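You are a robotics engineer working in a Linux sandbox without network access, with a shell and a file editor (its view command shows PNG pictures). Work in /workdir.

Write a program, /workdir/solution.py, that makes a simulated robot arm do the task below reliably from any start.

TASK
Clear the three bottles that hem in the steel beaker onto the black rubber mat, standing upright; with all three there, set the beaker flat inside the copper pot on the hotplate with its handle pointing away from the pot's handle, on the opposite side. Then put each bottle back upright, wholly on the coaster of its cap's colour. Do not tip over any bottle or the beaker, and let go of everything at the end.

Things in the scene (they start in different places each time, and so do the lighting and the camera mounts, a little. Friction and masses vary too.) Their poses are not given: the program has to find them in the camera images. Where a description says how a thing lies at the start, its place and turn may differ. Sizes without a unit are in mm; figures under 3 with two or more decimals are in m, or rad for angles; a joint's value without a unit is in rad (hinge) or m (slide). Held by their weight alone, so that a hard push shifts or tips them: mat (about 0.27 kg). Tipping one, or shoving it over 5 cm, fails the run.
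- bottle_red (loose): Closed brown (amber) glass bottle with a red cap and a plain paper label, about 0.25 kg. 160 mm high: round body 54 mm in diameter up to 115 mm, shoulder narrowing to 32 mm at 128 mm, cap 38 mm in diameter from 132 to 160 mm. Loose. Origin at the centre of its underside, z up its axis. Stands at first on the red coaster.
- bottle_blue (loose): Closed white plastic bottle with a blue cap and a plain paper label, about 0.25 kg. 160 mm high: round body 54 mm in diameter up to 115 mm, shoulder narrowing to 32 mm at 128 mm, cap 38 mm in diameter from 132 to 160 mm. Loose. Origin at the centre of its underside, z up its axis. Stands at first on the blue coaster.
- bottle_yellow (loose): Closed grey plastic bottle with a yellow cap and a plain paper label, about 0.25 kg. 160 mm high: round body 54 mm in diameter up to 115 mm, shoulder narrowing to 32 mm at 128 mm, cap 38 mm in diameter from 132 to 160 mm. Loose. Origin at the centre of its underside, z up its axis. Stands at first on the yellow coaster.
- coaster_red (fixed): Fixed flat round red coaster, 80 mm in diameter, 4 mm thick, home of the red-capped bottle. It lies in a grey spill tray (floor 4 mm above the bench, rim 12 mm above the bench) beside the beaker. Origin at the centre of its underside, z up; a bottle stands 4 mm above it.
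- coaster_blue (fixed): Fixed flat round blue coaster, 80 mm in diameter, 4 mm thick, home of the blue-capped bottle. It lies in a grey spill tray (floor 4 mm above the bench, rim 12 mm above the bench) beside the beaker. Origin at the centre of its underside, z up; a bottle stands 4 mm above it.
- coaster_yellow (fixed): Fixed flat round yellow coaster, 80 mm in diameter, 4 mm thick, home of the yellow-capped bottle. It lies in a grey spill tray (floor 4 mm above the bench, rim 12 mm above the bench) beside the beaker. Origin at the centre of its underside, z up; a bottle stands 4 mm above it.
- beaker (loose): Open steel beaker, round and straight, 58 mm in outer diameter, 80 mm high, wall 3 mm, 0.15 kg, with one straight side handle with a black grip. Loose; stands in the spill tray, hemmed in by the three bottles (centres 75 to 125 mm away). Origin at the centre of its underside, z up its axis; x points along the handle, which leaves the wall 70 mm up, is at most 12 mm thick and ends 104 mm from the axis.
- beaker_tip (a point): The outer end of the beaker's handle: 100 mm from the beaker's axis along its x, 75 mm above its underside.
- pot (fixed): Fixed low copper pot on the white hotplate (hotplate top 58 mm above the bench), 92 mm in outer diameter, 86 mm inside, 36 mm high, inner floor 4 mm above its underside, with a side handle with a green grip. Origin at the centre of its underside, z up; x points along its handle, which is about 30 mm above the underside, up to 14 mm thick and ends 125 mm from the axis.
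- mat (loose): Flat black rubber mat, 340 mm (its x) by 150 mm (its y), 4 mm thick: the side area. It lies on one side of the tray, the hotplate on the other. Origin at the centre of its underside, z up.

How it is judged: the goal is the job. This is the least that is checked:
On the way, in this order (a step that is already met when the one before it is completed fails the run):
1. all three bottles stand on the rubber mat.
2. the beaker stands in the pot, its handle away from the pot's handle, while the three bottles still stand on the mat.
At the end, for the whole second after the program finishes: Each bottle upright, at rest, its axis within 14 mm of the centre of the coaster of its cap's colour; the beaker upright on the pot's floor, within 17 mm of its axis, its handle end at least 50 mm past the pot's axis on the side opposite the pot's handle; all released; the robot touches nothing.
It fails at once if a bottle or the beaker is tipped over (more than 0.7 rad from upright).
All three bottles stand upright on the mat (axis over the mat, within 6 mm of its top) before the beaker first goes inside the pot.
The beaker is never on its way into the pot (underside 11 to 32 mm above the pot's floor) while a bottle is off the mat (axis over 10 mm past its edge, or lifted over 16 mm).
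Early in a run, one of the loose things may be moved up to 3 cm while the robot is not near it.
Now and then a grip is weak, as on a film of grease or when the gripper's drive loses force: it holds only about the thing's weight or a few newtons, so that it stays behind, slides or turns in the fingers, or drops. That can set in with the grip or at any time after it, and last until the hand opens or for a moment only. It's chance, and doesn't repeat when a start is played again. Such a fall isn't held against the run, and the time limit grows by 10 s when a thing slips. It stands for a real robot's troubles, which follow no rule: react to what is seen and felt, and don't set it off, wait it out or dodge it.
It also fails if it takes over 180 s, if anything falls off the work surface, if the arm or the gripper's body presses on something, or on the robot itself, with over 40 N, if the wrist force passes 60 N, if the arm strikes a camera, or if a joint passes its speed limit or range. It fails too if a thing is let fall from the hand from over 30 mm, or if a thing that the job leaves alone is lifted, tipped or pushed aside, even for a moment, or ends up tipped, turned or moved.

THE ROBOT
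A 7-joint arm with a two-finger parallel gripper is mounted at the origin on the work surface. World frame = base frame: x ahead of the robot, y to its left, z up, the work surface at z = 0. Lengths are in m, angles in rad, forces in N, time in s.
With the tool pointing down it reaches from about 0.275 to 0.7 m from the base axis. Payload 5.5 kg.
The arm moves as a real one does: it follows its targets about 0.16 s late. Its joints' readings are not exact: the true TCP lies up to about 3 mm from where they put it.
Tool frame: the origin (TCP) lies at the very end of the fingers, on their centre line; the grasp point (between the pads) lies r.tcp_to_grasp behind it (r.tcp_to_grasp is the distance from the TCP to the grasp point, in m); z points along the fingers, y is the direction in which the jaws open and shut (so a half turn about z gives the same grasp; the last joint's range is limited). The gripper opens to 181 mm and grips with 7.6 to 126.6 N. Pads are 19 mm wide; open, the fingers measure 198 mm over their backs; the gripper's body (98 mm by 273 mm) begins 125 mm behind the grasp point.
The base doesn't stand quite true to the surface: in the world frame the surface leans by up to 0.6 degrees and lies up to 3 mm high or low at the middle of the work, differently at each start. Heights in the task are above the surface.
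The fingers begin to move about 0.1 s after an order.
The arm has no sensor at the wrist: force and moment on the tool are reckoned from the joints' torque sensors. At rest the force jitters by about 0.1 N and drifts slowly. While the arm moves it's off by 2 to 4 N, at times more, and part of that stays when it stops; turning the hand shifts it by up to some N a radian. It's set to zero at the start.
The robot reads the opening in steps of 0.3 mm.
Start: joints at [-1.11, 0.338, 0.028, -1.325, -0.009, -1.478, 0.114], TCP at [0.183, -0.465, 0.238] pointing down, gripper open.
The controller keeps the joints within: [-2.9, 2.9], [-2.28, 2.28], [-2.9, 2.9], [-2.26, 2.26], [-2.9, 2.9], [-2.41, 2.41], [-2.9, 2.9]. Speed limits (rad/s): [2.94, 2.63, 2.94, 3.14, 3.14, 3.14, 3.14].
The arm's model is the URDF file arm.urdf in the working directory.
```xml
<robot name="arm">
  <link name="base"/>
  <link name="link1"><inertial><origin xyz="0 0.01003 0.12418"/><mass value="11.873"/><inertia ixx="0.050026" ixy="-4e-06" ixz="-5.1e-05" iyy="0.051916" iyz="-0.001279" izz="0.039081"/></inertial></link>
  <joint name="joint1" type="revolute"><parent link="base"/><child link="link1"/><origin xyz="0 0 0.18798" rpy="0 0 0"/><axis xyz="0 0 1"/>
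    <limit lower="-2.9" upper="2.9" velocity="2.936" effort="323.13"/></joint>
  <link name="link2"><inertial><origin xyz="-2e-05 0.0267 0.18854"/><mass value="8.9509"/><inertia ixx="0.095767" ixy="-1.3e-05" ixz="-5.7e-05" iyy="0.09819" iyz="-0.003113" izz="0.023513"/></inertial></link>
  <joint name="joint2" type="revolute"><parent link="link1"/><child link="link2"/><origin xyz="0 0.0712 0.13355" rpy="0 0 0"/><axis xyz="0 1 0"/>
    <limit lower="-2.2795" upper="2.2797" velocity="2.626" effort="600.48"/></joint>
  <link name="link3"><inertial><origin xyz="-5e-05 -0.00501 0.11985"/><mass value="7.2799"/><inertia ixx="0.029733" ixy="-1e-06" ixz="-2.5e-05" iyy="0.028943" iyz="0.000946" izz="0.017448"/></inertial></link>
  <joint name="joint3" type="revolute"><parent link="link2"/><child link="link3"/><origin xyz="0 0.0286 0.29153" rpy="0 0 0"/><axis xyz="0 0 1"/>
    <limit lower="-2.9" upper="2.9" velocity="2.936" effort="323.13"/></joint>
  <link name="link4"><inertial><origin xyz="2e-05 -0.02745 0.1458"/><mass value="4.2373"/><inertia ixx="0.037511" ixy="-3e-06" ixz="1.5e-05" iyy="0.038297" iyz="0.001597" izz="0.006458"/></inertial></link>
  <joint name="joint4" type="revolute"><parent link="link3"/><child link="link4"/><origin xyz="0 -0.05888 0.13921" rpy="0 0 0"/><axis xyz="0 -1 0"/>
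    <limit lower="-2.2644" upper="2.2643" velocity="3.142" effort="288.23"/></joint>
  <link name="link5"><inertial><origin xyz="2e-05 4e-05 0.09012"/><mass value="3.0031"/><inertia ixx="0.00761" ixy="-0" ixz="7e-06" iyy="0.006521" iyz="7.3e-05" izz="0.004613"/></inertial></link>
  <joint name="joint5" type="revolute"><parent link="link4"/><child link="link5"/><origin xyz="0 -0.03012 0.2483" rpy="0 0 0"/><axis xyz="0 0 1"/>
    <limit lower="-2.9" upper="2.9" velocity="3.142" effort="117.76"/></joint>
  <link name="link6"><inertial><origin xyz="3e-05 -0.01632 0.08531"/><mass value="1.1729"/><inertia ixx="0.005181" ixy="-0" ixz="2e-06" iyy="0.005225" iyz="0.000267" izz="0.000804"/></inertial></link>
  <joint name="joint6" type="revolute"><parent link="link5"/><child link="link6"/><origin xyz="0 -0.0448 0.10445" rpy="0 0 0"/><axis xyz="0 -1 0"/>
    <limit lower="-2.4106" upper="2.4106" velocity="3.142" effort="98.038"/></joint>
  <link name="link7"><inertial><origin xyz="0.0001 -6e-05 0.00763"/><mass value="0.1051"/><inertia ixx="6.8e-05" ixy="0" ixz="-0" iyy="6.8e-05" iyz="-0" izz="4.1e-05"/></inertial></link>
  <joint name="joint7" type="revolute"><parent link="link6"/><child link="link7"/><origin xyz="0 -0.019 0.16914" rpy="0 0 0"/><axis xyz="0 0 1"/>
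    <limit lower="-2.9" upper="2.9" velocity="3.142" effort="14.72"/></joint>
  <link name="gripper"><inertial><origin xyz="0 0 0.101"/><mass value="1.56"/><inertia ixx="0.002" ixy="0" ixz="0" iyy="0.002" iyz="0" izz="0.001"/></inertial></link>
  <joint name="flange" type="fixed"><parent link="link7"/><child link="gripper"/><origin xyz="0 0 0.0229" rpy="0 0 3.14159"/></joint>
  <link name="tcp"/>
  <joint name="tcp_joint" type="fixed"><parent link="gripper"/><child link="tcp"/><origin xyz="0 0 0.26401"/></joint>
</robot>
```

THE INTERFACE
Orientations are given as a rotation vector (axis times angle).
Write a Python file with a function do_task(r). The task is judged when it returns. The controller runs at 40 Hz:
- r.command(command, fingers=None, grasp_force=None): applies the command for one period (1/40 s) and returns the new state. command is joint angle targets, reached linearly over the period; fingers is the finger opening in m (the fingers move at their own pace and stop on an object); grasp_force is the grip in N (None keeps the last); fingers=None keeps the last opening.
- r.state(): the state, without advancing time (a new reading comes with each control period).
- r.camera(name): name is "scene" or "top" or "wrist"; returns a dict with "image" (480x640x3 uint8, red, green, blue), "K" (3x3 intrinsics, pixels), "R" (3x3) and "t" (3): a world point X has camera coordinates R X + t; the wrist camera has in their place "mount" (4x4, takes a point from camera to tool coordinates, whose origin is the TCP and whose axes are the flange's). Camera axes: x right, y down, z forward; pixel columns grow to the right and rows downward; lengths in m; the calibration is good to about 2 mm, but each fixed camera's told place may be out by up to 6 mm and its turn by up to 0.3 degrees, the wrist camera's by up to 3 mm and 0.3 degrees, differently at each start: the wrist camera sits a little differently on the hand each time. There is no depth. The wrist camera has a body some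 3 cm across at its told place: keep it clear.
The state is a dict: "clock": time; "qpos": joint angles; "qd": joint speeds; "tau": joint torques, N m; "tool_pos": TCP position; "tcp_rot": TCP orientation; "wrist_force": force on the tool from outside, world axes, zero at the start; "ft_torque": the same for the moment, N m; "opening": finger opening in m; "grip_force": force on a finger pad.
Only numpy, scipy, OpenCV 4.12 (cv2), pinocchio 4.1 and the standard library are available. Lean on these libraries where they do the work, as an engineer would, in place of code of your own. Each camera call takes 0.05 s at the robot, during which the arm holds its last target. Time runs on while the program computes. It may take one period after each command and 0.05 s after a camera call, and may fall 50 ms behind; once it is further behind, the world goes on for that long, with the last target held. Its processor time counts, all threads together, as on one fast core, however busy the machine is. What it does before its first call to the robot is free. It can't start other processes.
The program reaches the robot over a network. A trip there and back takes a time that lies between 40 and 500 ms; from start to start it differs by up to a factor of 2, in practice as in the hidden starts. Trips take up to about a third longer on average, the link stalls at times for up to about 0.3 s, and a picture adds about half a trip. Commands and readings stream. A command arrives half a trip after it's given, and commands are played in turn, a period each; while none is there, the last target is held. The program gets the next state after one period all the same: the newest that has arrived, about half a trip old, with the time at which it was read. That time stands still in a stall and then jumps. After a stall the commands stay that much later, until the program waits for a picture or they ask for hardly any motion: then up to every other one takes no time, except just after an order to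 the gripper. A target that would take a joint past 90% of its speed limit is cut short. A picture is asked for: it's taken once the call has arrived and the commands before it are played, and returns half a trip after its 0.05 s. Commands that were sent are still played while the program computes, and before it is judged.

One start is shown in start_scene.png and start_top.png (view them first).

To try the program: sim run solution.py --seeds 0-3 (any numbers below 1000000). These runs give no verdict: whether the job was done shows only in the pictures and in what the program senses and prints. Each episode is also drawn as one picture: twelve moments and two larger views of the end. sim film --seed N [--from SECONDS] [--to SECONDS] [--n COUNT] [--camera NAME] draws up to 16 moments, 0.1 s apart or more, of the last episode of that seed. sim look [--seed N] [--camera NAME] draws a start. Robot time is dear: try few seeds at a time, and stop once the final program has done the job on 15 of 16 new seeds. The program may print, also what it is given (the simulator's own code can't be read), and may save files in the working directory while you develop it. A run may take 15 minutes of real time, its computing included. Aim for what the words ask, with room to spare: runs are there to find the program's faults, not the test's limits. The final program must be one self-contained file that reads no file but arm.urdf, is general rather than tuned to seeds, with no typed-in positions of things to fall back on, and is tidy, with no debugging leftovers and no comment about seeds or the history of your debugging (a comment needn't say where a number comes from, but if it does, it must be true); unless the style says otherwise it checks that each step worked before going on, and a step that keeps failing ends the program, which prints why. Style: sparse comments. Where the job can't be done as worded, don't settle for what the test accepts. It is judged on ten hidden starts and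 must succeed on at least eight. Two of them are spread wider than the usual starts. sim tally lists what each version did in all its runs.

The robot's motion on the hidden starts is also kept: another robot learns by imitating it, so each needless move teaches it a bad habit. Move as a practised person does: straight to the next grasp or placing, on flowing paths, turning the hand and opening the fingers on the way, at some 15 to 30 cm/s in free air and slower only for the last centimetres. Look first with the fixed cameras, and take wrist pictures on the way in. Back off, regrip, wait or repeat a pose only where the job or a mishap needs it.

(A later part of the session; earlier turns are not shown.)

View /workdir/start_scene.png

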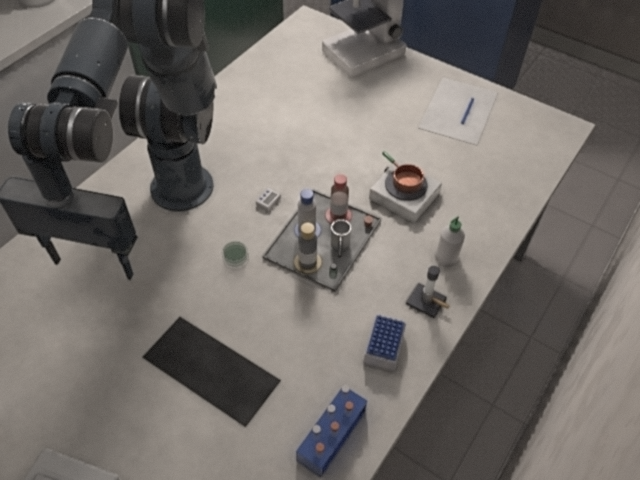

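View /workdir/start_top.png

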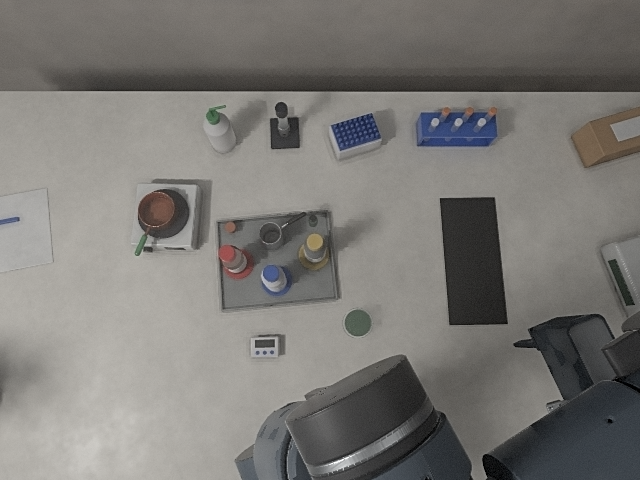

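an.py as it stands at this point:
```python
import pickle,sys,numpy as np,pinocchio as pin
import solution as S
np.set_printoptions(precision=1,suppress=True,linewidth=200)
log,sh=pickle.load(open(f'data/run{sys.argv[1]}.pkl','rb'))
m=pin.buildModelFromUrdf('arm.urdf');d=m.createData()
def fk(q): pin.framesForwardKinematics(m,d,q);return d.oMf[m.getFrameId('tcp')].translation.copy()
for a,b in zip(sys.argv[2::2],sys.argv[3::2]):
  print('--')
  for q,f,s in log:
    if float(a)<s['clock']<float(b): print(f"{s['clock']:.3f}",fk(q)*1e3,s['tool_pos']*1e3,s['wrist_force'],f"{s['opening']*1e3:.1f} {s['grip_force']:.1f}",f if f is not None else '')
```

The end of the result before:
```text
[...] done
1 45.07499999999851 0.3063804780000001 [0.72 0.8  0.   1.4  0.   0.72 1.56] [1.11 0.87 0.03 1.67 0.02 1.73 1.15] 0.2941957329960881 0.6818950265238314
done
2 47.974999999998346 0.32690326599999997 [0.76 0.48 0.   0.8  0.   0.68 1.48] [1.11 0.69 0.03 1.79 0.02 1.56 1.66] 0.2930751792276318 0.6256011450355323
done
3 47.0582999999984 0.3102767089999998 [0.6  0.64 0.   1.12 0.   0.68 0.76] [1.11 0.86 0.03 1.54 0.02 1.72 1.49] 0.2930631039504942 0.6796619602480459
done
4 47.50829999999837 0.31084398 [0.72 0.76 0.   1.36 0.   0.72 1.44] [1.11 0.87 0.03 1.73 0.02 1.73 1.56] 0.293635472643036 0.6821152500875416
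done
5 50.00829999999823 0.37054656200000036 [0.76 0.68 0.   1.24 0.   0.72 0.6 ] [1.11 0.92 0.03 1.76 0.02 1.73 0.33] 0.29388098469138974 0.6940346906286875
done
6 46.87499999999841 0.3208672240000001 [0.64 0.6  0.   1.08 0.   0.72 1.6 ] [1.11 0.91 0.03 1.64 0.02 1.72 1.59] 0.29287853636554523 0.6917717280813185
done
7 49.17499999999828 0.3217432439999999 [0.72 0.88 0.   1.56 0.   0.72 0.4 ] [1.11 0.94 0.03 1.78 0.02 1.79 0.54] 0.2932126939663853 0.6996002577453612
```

```bash
cd /workdir; sim run dev.py --seeds 5-7
```

```text
seed 5: ran (9.82 s, 0.34 s of it while the program computed)
  peaks (forces smoothed over 0.04 s; joint_speed as a share of its limit): {'wrist_N': 8.2, 'joint_speed': 0.28}
  printed:
      3.3 s      red s=0.045 True [ 9. -1.] at [ 0.537 -0.103] base 0.008
        inject
      6.5 s  red slipped out of the fingers
      7.3 s      red s=0.045 False [0. 0.] at [ 0.586 -0.309] base 0.004
      7.3 s      red s=0.15 False [0. 0.] at [ 0.586 -0.309] base 0.004
      8.4 s      red s=0.045 False [0. 0.] at [ 0.586 -0.309] base 0.004
      8.4 s      red s=0.15 False [0. 0.] at [ 0.586 -0.309] base 0.004
    stopped: red is not found standing still
    saved 5
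seed 6: ran (23.79 s, 0.43 s of it while the program computed)
  peaks (forces smoothed over 0.04 s; joint_speed as a share of its limit): {'wrist_N': 24.2, 'joint_speed': 0.41}
  printed:
        inject
      7.0 s      red s=0.02 True [-7.  6.] at [ 0.61  -0.323] base 0.004
      7.0 s  red is on the mat
     14.2 s  yellow is on the mat
        inject
     20.1 s  blue slipped out of the fingers
     21.4 s      blue s=0.045 False [0. 0.] at [ 0.378 -0.075] base 0.004
     21.4 s      blue s=0.15 False [0. 0.] at [ 0.378 -0.075] base 0.004
     22.4 s      blue s=0.045 False [0. 0.] at [ 0.378 -0.075] base 0.004
     22.4 s      blue s=0.15 False [0. 0.] at [ 0.378 -0.075] base 0.004
    stopped: blue is not found standing still
    saved 7
seed 7: ran (24.29 s, 0.43 s of it while the program computed)
  peaks (forces smoothed over 0.04 s; joint_speed as a share of its limit): {'wrist_N': 24.35, 'joint_speed': 0.46}
  printed:
      3.0 s      yellow s=0.045 True [4. 4.] at [ 0.466 -0.146] base 0.008
        inject
      6.6 s  yellow slipped out of the fingers
      8.1 s  yellow is on the mat
     15.4 s  red is on the mat
        inject
     20.7 s  blue slipped out of the fingers
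     21.8 s      blue s=0.045 False [0. 0.] at [ 0.401 -0.04 ] base 0.004
     21.8 s      blue s=0.15 False [0. 0.] at [ 0.401 -0.04 ] base 0.004
     22.9 s      blue s=0.045 False [0. 0.] at [ 0.401 -0.04 ] base 0.004
     22.9 s      blue s=0.15 False [0. 0.] at [ 0.401 -0.04 ] base 0.004
    stopped: blue is not found standing still
    saved 6
seed 5 drawn, picture: /workdir/pics/film_16_5.png
seed 6 drawn, picture: /workdir/pics/film_16_6.png
seed 7 drawn, picture: /workdir/pics/film_16_7.png
3 run
```

```bash
cd /workdir; sim film --seed 5 --from 5.5 --to 7.0 --n 16 --camera wrist; sim film --seed 6 --from 19.3 --to 20.8 --n 16 --camera wrist;  sim film --seed 7 --from 19.9 --to 21.4 --n 16 --camera wrist; ls -t pics | head -3; sim tally | tail -3
```

```text
picture: /workdir/pics/part_1_5.png
picture: /workdir/pics/part_2_6.png
picture: /workdir/pics/part_3_7.png
part_3_7.png
part_2_6.png
part_1_5.png
version 4, dev.py: 4 runs, on seeds 1-4; peak wrist force 25 N, highest fall 0 mm, largest shift of a thing to be left alone 0 mm
version 5, dev.py: 3 runs, on seeds 5-7; peak wrist force 24 N, highest fall 50 mm, largest shift of a thing to be left alone 36 mm
The program as it stands hasn't run.
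```

View /workdir/pics/part_1_5.png

View /workdir/pics/part_2_6.png

View /workdir/pics/part_3_7.png

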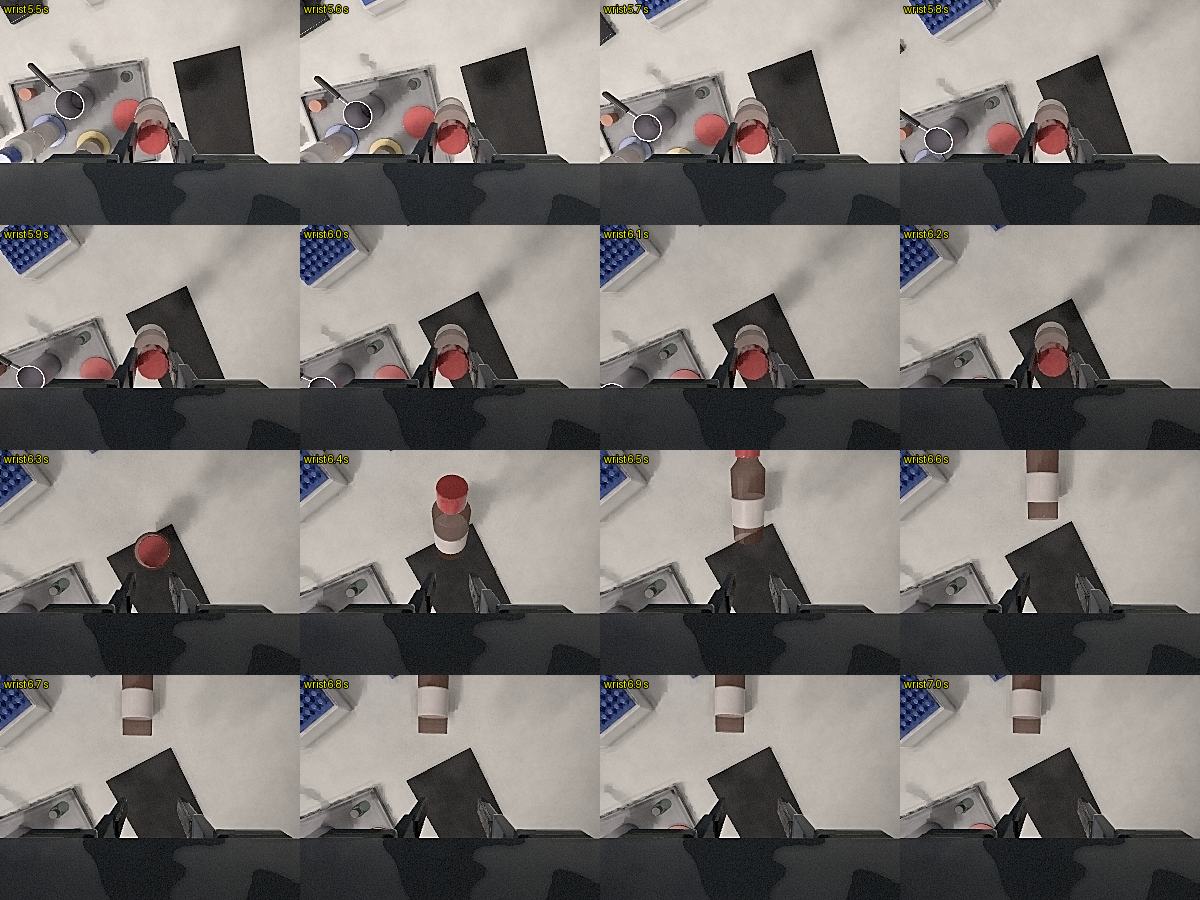

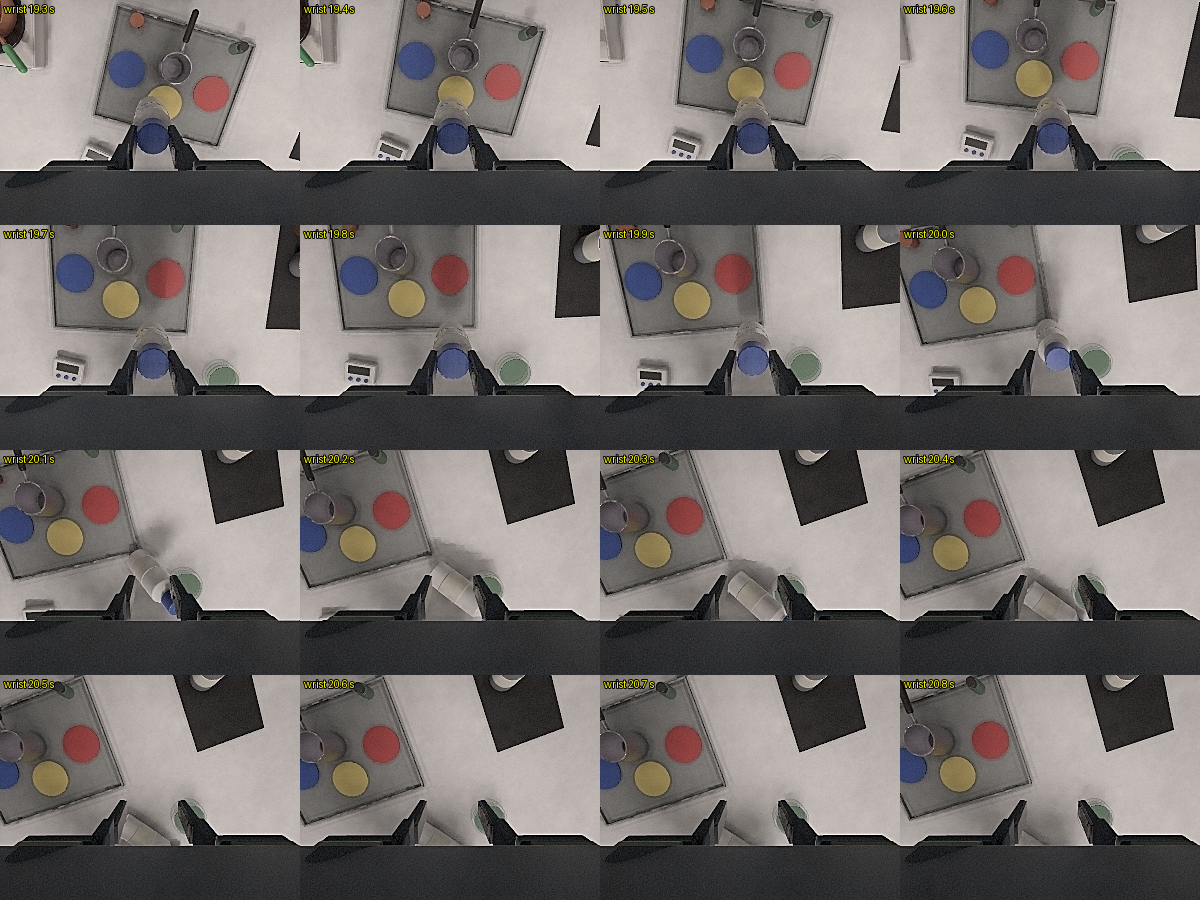

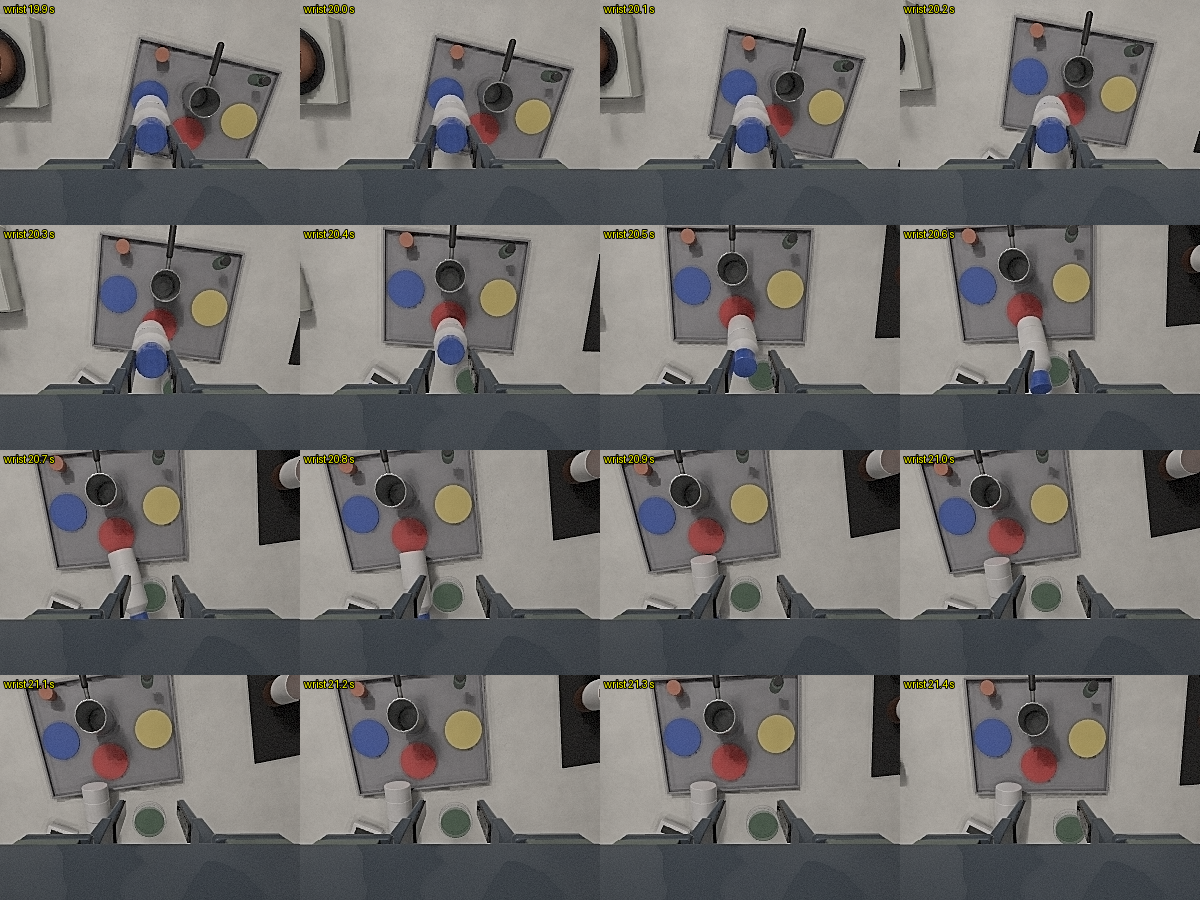

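```bash
cd /workdir; cat >> devtail.py <<'E'
_fin = Job.finish
def _finish(self, thing, xy, base, event):
    h=self.arm.state['tool_pos'][2]-base-thing.grip_z
    if event!='touched' or abs(h)>0.004: self.say(f"    {thing.name} {event} h={h*1e3:.0f}")
    return _fin(self, thing, xy, base, event)
Job.finish=_finish
E
(cat solution.py devtail.py; echo 'INJECT=None') > dev.py; sim run dev.py --seeds 5-12 | grep -v "drawn"
```

```text
seed 5: ran (51.11 s, 0.3 s of it while the program computed)
  peaks (forces smoothed over 0.04 s; joint_speed as a share of its limit): {'wrist_N': 22.44, 'joint_speed': 0.48}
  printed:
      3.3 s      red s=0.045 True [ 8. -1.] at [ 0.536 -0.103] base 0.008
      7.3 s  red is on the mat
      9.7 s      yellow s=0.045 True [7. 1.] at [0.481 0.004] base 0.008
     13.9 s  yellow is on the mat
     21.0 s  blue is on the mat
     28.6 s  beaker is in the pot
     36.3 s  blue is on its coaster
     43.0 s  yellow is on its coaster
     49.0 s  red is on its coaster
    done
    saved 8
seed 6: ran (58.39 s, 0.37 s of it while the program computed)
  peaks (forces smoothed over 0.04 s; joint_speed as a share of its limit): {'wrist_N': 24.8, 'joint_speed': 0.44}
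  printed:
      7.4 s  red is on the mat
     14.6 s  yellow is on the mat
     22.7 s  blue is on the mat
     30.2 s  beaker is in the pot
     35.5 s      blue lost h=33
     35.7 s  blue slipped out of the fingers
     36.9 s      blue s=0.045 True [-5.  3.] at [ 0.44 -0.32] base 0.004
     42.0 s  blue is on its coaster
     49.5 s  yellow is on its coaster
     56.2 s  red is on its coaster
    done
    saved 11
seed 7: ran (54.89 s, 0.29 s of it while the program computed)
  peaks (forces smoothed over 0.04 s; joint_speed as a share of its limit): {'wrist_N': 24.62, 'joint_speed': 0.46}
  printed:
      3.0 s      yellow s=0.045 True [4. 4.] at [ 0.466 -0.146] base 0.008
      7.1 s  yellow is on the mat
      9.6 s      red s=0.045 True [0. 4.] at [ 0.423 -0.032] base 0.008
     14.8 s  red is on the mat
     22.1 s      blue touched h=-4
     22.6 s      blue s=0.02 True [ 3. -3.] at [ 0.391 -0.406] base 0.004
     22.6 s  blue is on the mat
     30.4 s  beaker is in the pot
     38.3 s      blue touched h=4
     38.8 s  blue is on its coaster
     46.3 s  red is on its coaster
     52.7 s  yellow is on its coaster
    done
    saved 9
seed 8: ran (53.64 s, 0.36 s of it while the program computed)
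  peaks (forces smoothed over 0.04 s; joint_speed as a share of its limit): {'wrist_N': 22.86, 'joint_speed': 0.3}
  printed:
      3.6 s      yellow s=0.045 True [-2.  4.] at [0.484 0.052] base 0.008
      7.5 s  yellow is on the mat
      9.9 s      red s=0.045 True [0. 4.] at [ 0.447 -0.047] base 0.008
     14.6 s  red is on the mat
     22.6 s  blue is on the mat
     30.2 s  beaker is in the pot
     38.4 s  blue is on its coaster
     45.2 s  red is on its coaster
     51.5 s  yellow is on its coaster
    done
    saved 10
seed 9: ran (49.43 s, 0.29 s of it while the program computed)
  peaks (forces smoothed over 0.04 s; joint_speed as a share of its limit): {'wrist_N': 23.94, 'joint_speed': 0.36}
  printed:
      3.3 s      red s=0.045 True [-2. -3.] at [ 0.583 -0.081] base 0.008
      6.2 s      red touched h=8
      6.6 s  red is on the mat
      8.5 s      yellow s=0.045 True [-7. -3.] at [0.518 0.021] base 0.008
     11.8 s      yellow touched h=7
     12.3 s      yellow s=0.02 True [-5.  2.] at [ 0.415 -0.257] base 0.004
     12.3 s  yellow is on the mat
     19.1 s  blue is on the mat
     27.2 s  beaker is in the pot
     35.3 s  blue is on its coaster
     41.9 s      yellow s=0.02 True [ 4. -1.] at [0.52  0.017] base 0.008
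     41.9 s  yellow is on its coaster
     47.3 s  red is on its coaster
    done
    saved 13
seed 10: ran (55.68 s, 0.35 s of it while the program computed)
  peaks (forces smoothed over 0.04 s; joint_speed as a share of its limit): {'wrist_N': 21.8, 'joint_speed': 0.26}
  printed:
      3.3 s      blue s=0.045 True [-2.  6.] at [ 0.58 -0.12] base 0.008
      7.8 s  blue is on the mat
     10.1 s      yellow s=0.045 True [0. 4.] at [ 0.537 -0.017] base 0.008
     14.7 s  yellow is on the mat
     22.5 s  red is on the mat
     30.9 s  beaker is in the pot
     39.7 s  red is on its coaster
     46.8 s  yellow is on its coaster
     53.5 s  blue is on its coaster
    done
    saved 12
seed 11: ran (60.13 s, 0.28 s of it while the program computed)
  peaks (forces smoothed over 0.04 s; joint_speed as a share of its limit): {'wrist_N': 20.39, 'joint_speed': 0.48}
  printed:
      3.5 s      red s=0.045 True [6. 0.] at [0.516 0.057] base 0.008
      8.5 s  red is on the mat
     11.2 s      yellow s=0.045 True [ 6. -1.] at [ 0.441 -0.028] base 0.008
     16.3 s      yellow s=0.02 True [3. 2.] at [0.435 0.441] base 0.004
     16.3 s  yellow is on the mat
     24.8 s  blue is on the mat
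     33.2 s  beaker is in the pot
     42.6 s  blue is on its coaster
     50.5 s  yellow is on its coaster
     58.0 s  red is on its coaster
    done
    saved 14
seed 12: ran (60.4 s, 0.37 s of it while the program computed)
  peaks (forces smoothed over 0.04 s; joint_speed as a share of its limit): {'wrist_N': 24.25, 'joint_speed': 0.54}
  printed:
      3.1 s      yellow s=0.045 True [ 4. -4.] at [ 0.559 -0.157] base 0.008
      6.8 s  yellow is on the mat
     10.7 s      red lost h=35
     10.9 s  red slipped out of the fingers
     11.8 s      red s=0.045 True [-10.   3.] at [ 0.502 -0.058] base 0.004
     16.6 s  red is on the mat
     23.6 s  blue is on the mat
     27.9 s      beaker lost h=-33
     28.1 s  beaker slipped out of the fingers
     36.9 s  beaker is in the pot
     45.4 s  blue is on its coaster
     52.5 s  red is on its coaster
     58.3 s  yellow is on its coaster
    done
    saved 15
8 run
```

```bash
cd /workdir; cat > ends.py <<'E'
import cv2,sys,glob,os,numpy as np
ims=[]
for s in sys.argv[1:]:
    f=max(glob.glob(f'pics/film_*_{s}.png'),key=os.path.getmtime);im=cv2.imread(f)
    a=np.hstack([im[675:1025,100:600],im[775:1025+100,700:1150]]).copy();cv2.putText(a,s,(5,60),0,1,(0,0,255),2);ims.append(a)
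if len(ims)%2: ims.append(ims[0]*0)
cv2.imwrite('/tmp/e.png',np.vstack([np.hstack(ims[i:i+2]) for i in range(0,len(ims),2)]))
E
python3 ends.py 5 6 7 8 9 10 11 12; python3 an.py 13 3.9 6.5 | awk 'NR%3==0';  python3 an.py 15 10.0 10.9 27.2 28.1| awk 'NR%2==0'; sim tally | tail -2
```

View /tmp/e.png

```text
3.958 [583.  -81.  139.5] [582.2 -78.6 149.3] [-0.5  1.7 -1.7] 64.1 0.0 
4.017 [583. -81. 140.] [581.9 -78.7 144. ] [ 0.2  4.5 -2.4] 64.1 0.0 
4.108 [583. -81. 140.] [582.5 -79.6 140.7] [ 0.5  4.8 -3.3] 64.1 0.0 
4.183 [583. -81. 140.] [583.2 -80.1 140.4] [-0.4  4.5 -3. ] 64.1 0.0 
4.258 [583. -81. 140.] [583.4 -80.5 140.3] [-0.4  4.3 -2.3] 58.1 0.0 
4.325 [583. -81. 140.] [583.4 -80.7 140.2] [-0.7  4.5 -1.9] 45.6 0.0 
4.400 [583. -81. 140.] [583.3 -80.9 140.1] [-0.9  5.4 -0.2] 37.7 11.0 0.034696
4.483 [583.  -81.  142.9] [583.3 -81.  140.1] [-0.8  5.5  1. ] 37.7 11.0 
4.550 [583.  -81.  149.3] [583.3 -81.  140.1] [-0.7  5.6  1.4] 37.7 11.0 
4.625 [583.  -81.  161.2] [583.3 -81.  140.1] [-0.7  5.5  1.4] 37.7 11.0 
4.700 [582.8 -81.4 176.7] [580.4 -80.9 140.5] [-0.3  2.2 -7.5] 37.7 11.0 
4.775 [581.6 -84.6 190.5] [577.6 -80.9 145.7] [-2.2  1.9 -6.8] 37.7 11.0 
4.850 [579.2 -91.9 199.9] [578.8 -81.2 157.2] [-0.2  3.1 -6.2] 37.7 11.0 
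4.917 [ 575.4 -103.1  206.9] [579.7 -82.3 169.8] [-0.6  2.7 -2.3] 37.7 11.0 
5.008 [ 569.9 -119.1  211.3] [579.5 -86.9 185.4] [-1.4  2.8 -2.7] 37.7 11.0 
5.083 [ 563.  -139.3  212.7] [577.1 -94.6 195. ] [-0.1  4.6 -3.9] 37.7 11.0 
5.150 [ 555.9 -159.7  212.2] [ 573.8 -105.2  201.6] [-1.7  2.8 -4.3] 37.7 11.0 
5.225 [ 549.1 -179.6  212. ] [ 568.8 -121.4  206.6] [-0.7  3.9 -3.6] 37.7 11.0 
5.300 [ 542.4 -199.5  212. ] [ 564.1 -140.7  210.1] [-0.4  1.2 -2.4] 37.7 11.0 
5.383 [ 535.6 -219.2  211.4] [ 558.5 -163.4  212.7] [ 1.5  0.9 -5.6] 37.4 11.0 
5.458 [ 529.8 -236.3  207.9] [ 551.9 -183.6  213.3] [ 0.2 -0.  -4.4] 37.4 11.0 
5.525 [ 525.6 -248.7  200.8] [ 545.5 -201.3  213.2] [-1.1 -0.1 -5.1] 37.4 11.0 
5.608 [ 522.8 -256.9  191.1] [ 537.1 -222.   212.9] [-2.6  2.6 -2.9] 37.4 11.0 
5.675 [ 521.1 -261.9  178.2] [ 532.  -236.4  211. ] [ 1.7  0.3 -3.1] 37.4 11.0 
5.750 [ 520.5 -263.7  162.3] [ 528.2 -249.2  205. ] [ 0.8  0.  -3. ] 37.4 11.0 
5.833 [ 520.6 -263.3  148.7] [ 524.9 -258.3  193. ] [-2.3 -0.7 -3.3] 37.4 11.0 
5.900 [ 520.8 -263.   141. ] [ 523.1 -262.5  180.7] [-1.1 -1.4 -5.3] 37.4 11.0 
5.983 [ 520.8 -263.   137.7] [ 521.7 -264.3  164.8] [-1.8  1.7 -4.5] 37.4 11.0 
6.050 [ 520.8 -263.   136.6] [ 520.8 -264.2  154.2] [-1.6  1.9 -4.3] 37.4 11.0 
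6.125 [ 520.8 -263.   135.5] [ 520.5 -264.   146.1] [-0.7  0.9 -3.4] 37.4 11.0 
6.208 [ 520.8 -263.   136.2] [ 521.4 -264.3  142.1] [ 0.5  4.4 21. ] 37.7 11.0 
6.283 [ 520.8 -263.   136.2] [ 522.2 -264.5  140.8] [-0.1  3.1 19.8] 37.7 11.0 
6.350 [ 520.8 -263.   136.2] [ 522.1 -264.5  140. ] [-0.3 -0.6 -3.6] 39.2 0.0 
10.017 [516. -60. 140.] [516.8 -59.  141.3] [-3.  -0.   1.1] 53.8 0.0 
10.067 [516. -60. 140.] [516.7 -59.1 141.1] [-2.7 -0.2  0.7] 43.8 0.0 
10.108 [516. -60. 140.] [516.6 -59.2 140.9] [-3.2  1.3  1.8] 37.7 10.9 
10.167 [516.  -60.  141.1] [516.6 -59.3 140.8] [-2.4  1.1 11.3] 37.7 10.9 
10.217 [516.  -60.  142.9] [516.6 -59.3 140.8] [-2.4  1.9 13. ] 37.7 10.9 
10.267 [516.  -60.  146.8] [516.6 -59.3 140.8] [-2.3  1.9 13. ] 37.7 10.9 
10.308 [516.  -60.  152.6] [516.6 -59.3 140.8] [-2.4  1.8 13. ] 37.7 10.9 
10.358 [516.  -60.  161.2] [516.6 -59.4 140.8] [-2.4  1.8 13. ] 37.7 10.9 
10.408 [515.9 -60.1 171.4] [515.7 -59.4 140.8] [ 0.6  1.  12.2] 37.7 11.0 
10.467 [515.7 -61.1 181.8] [512.4 -59.4 142. ] [-1.7 -0.7 -5.5] 37.7 11.0 
10.517 [515.1 -63.8 190.5] [510.3 -59.4 145.9] [-2.9 -1.1 -3.2] 37.7 11.0 
10.558 [514.1 -68.4 197.1] [510.4 -59.5 151.6] [-3.3 -0.7 -2. ] 37.7 11.0 
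10.617 [512.7 -74.7 202.5] [511.4 -60.1 162. ] [-1.8  1.2 -2.5] 37.1 10.0 
10.667 [510.9 -82.9 206.9] [512.3 -61.4 171.5] [-1.   1.   0.1] 35.6 0.0 
10.717 [511.2 -82.1 205. ] [512.7 -63.9 180.3] [-1.7  0.6  1.2] 35.0 0.0 
10.767 [509.7 -89.2 207.7] [512.4 -67.9 187.8] [-3.3 -0.5  2.4] 34.7 0.0 
10.817 [508.4 -94.8 209.2] [511.8 -72.7 193.5] [-2.  -1.9  1.7] 34.7 0.0 
10.867 [507.7 -98.1 209.9] [511.  -77.3 197.5] [-2.2 -1.6  0.5] 37.1 0.0 
--
27.250 [607.  -59.3  59. ] [607.  -59.   58.9] [-1.2  2.1 -0. ] 83.6 0.0 
27.300 [607.  -59.3  59. ] [607.2 -59.   58.8] [-1.2  2.2 -0.2] 78.1 0.0 
27.342 [607.  -59.3  59. ] [607.2 -59.   58.8] [-1.   2.2 -0.3] 70.5 0.0 
27.400 [607.  -59.3  59. ] [607.1 -59.1  58.7] [-2.6  0.6  2.8] 58.7 9.1 
27.450 [607.  -59.3  60.1] [607.  -59.1  58.7] [-0.9  2.5  1.9] 58.7 11.0 
27.500 [607.  -59.3  61.9] [607.1 -59.1  58.7] [-0.7  2.5  2.1] 58.7 11.0 
27.550 [607.  -59.3  65.8] [607.1 -59.1  58.7] [-0.5  2.5  2.2] 58.7 11.0 
27.600 [607.  -59.3  71.6] [607.  -59.1  58.7] [-0.5  2.5  2.2] 58.7 11.0 
27.650 [607.  -59.3  80.2] [607.  -59.1  58.7] [-0.5  2.5  2.2] 58.7 11.0 
27.700 [606.9 -59.3  90.6] [605.6 -59.1  58.9] [ 0.5  2.1 -2.9] 58.7 11.0 
27.750 [606.9 -58.9 103. ] [602.1 -59.1  60.6] [-2.3  0.7 -5.6] 58.7 11.0 
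27.800 [606.7 -57.9 116.9] [600.7 -59.2  65.6] [-3.1  1.9 -4.4] 58.7 11.0 
27.850 [606.5 -55.7 131. ] [601.5 -59.4  73.9] [-1.5  1.8 -3.3] 58.1 6.9 
27.900 [606.1 -52.5 143.6] [602.5 -59.6  84.4] [-2.2 -1.1 -0.7] 56.5 0.2 
27.950 [606.4 -52.6 139.7] [603.  -59.7  96.4] [-3.  -0.7 -2.3] 55.9 0.0 
27.950 [606.1 -49.8 147.7] [603.  -59.7  96.4] [-3.  -0.7 -2.3] 55.9 0.0 
28.050 [605.9 -47.5 152.8] [605.1 -57.9 121.4] [-0.8 -2.   2.5] 55.6 0.0 
version 6, dev.py: 8 runs, on seeds 5-12; peak wrist force 25 N, highest fall 0 mm, largest shift of a thing to be left alone 0 mm
The program as it stands hasn't run.
```

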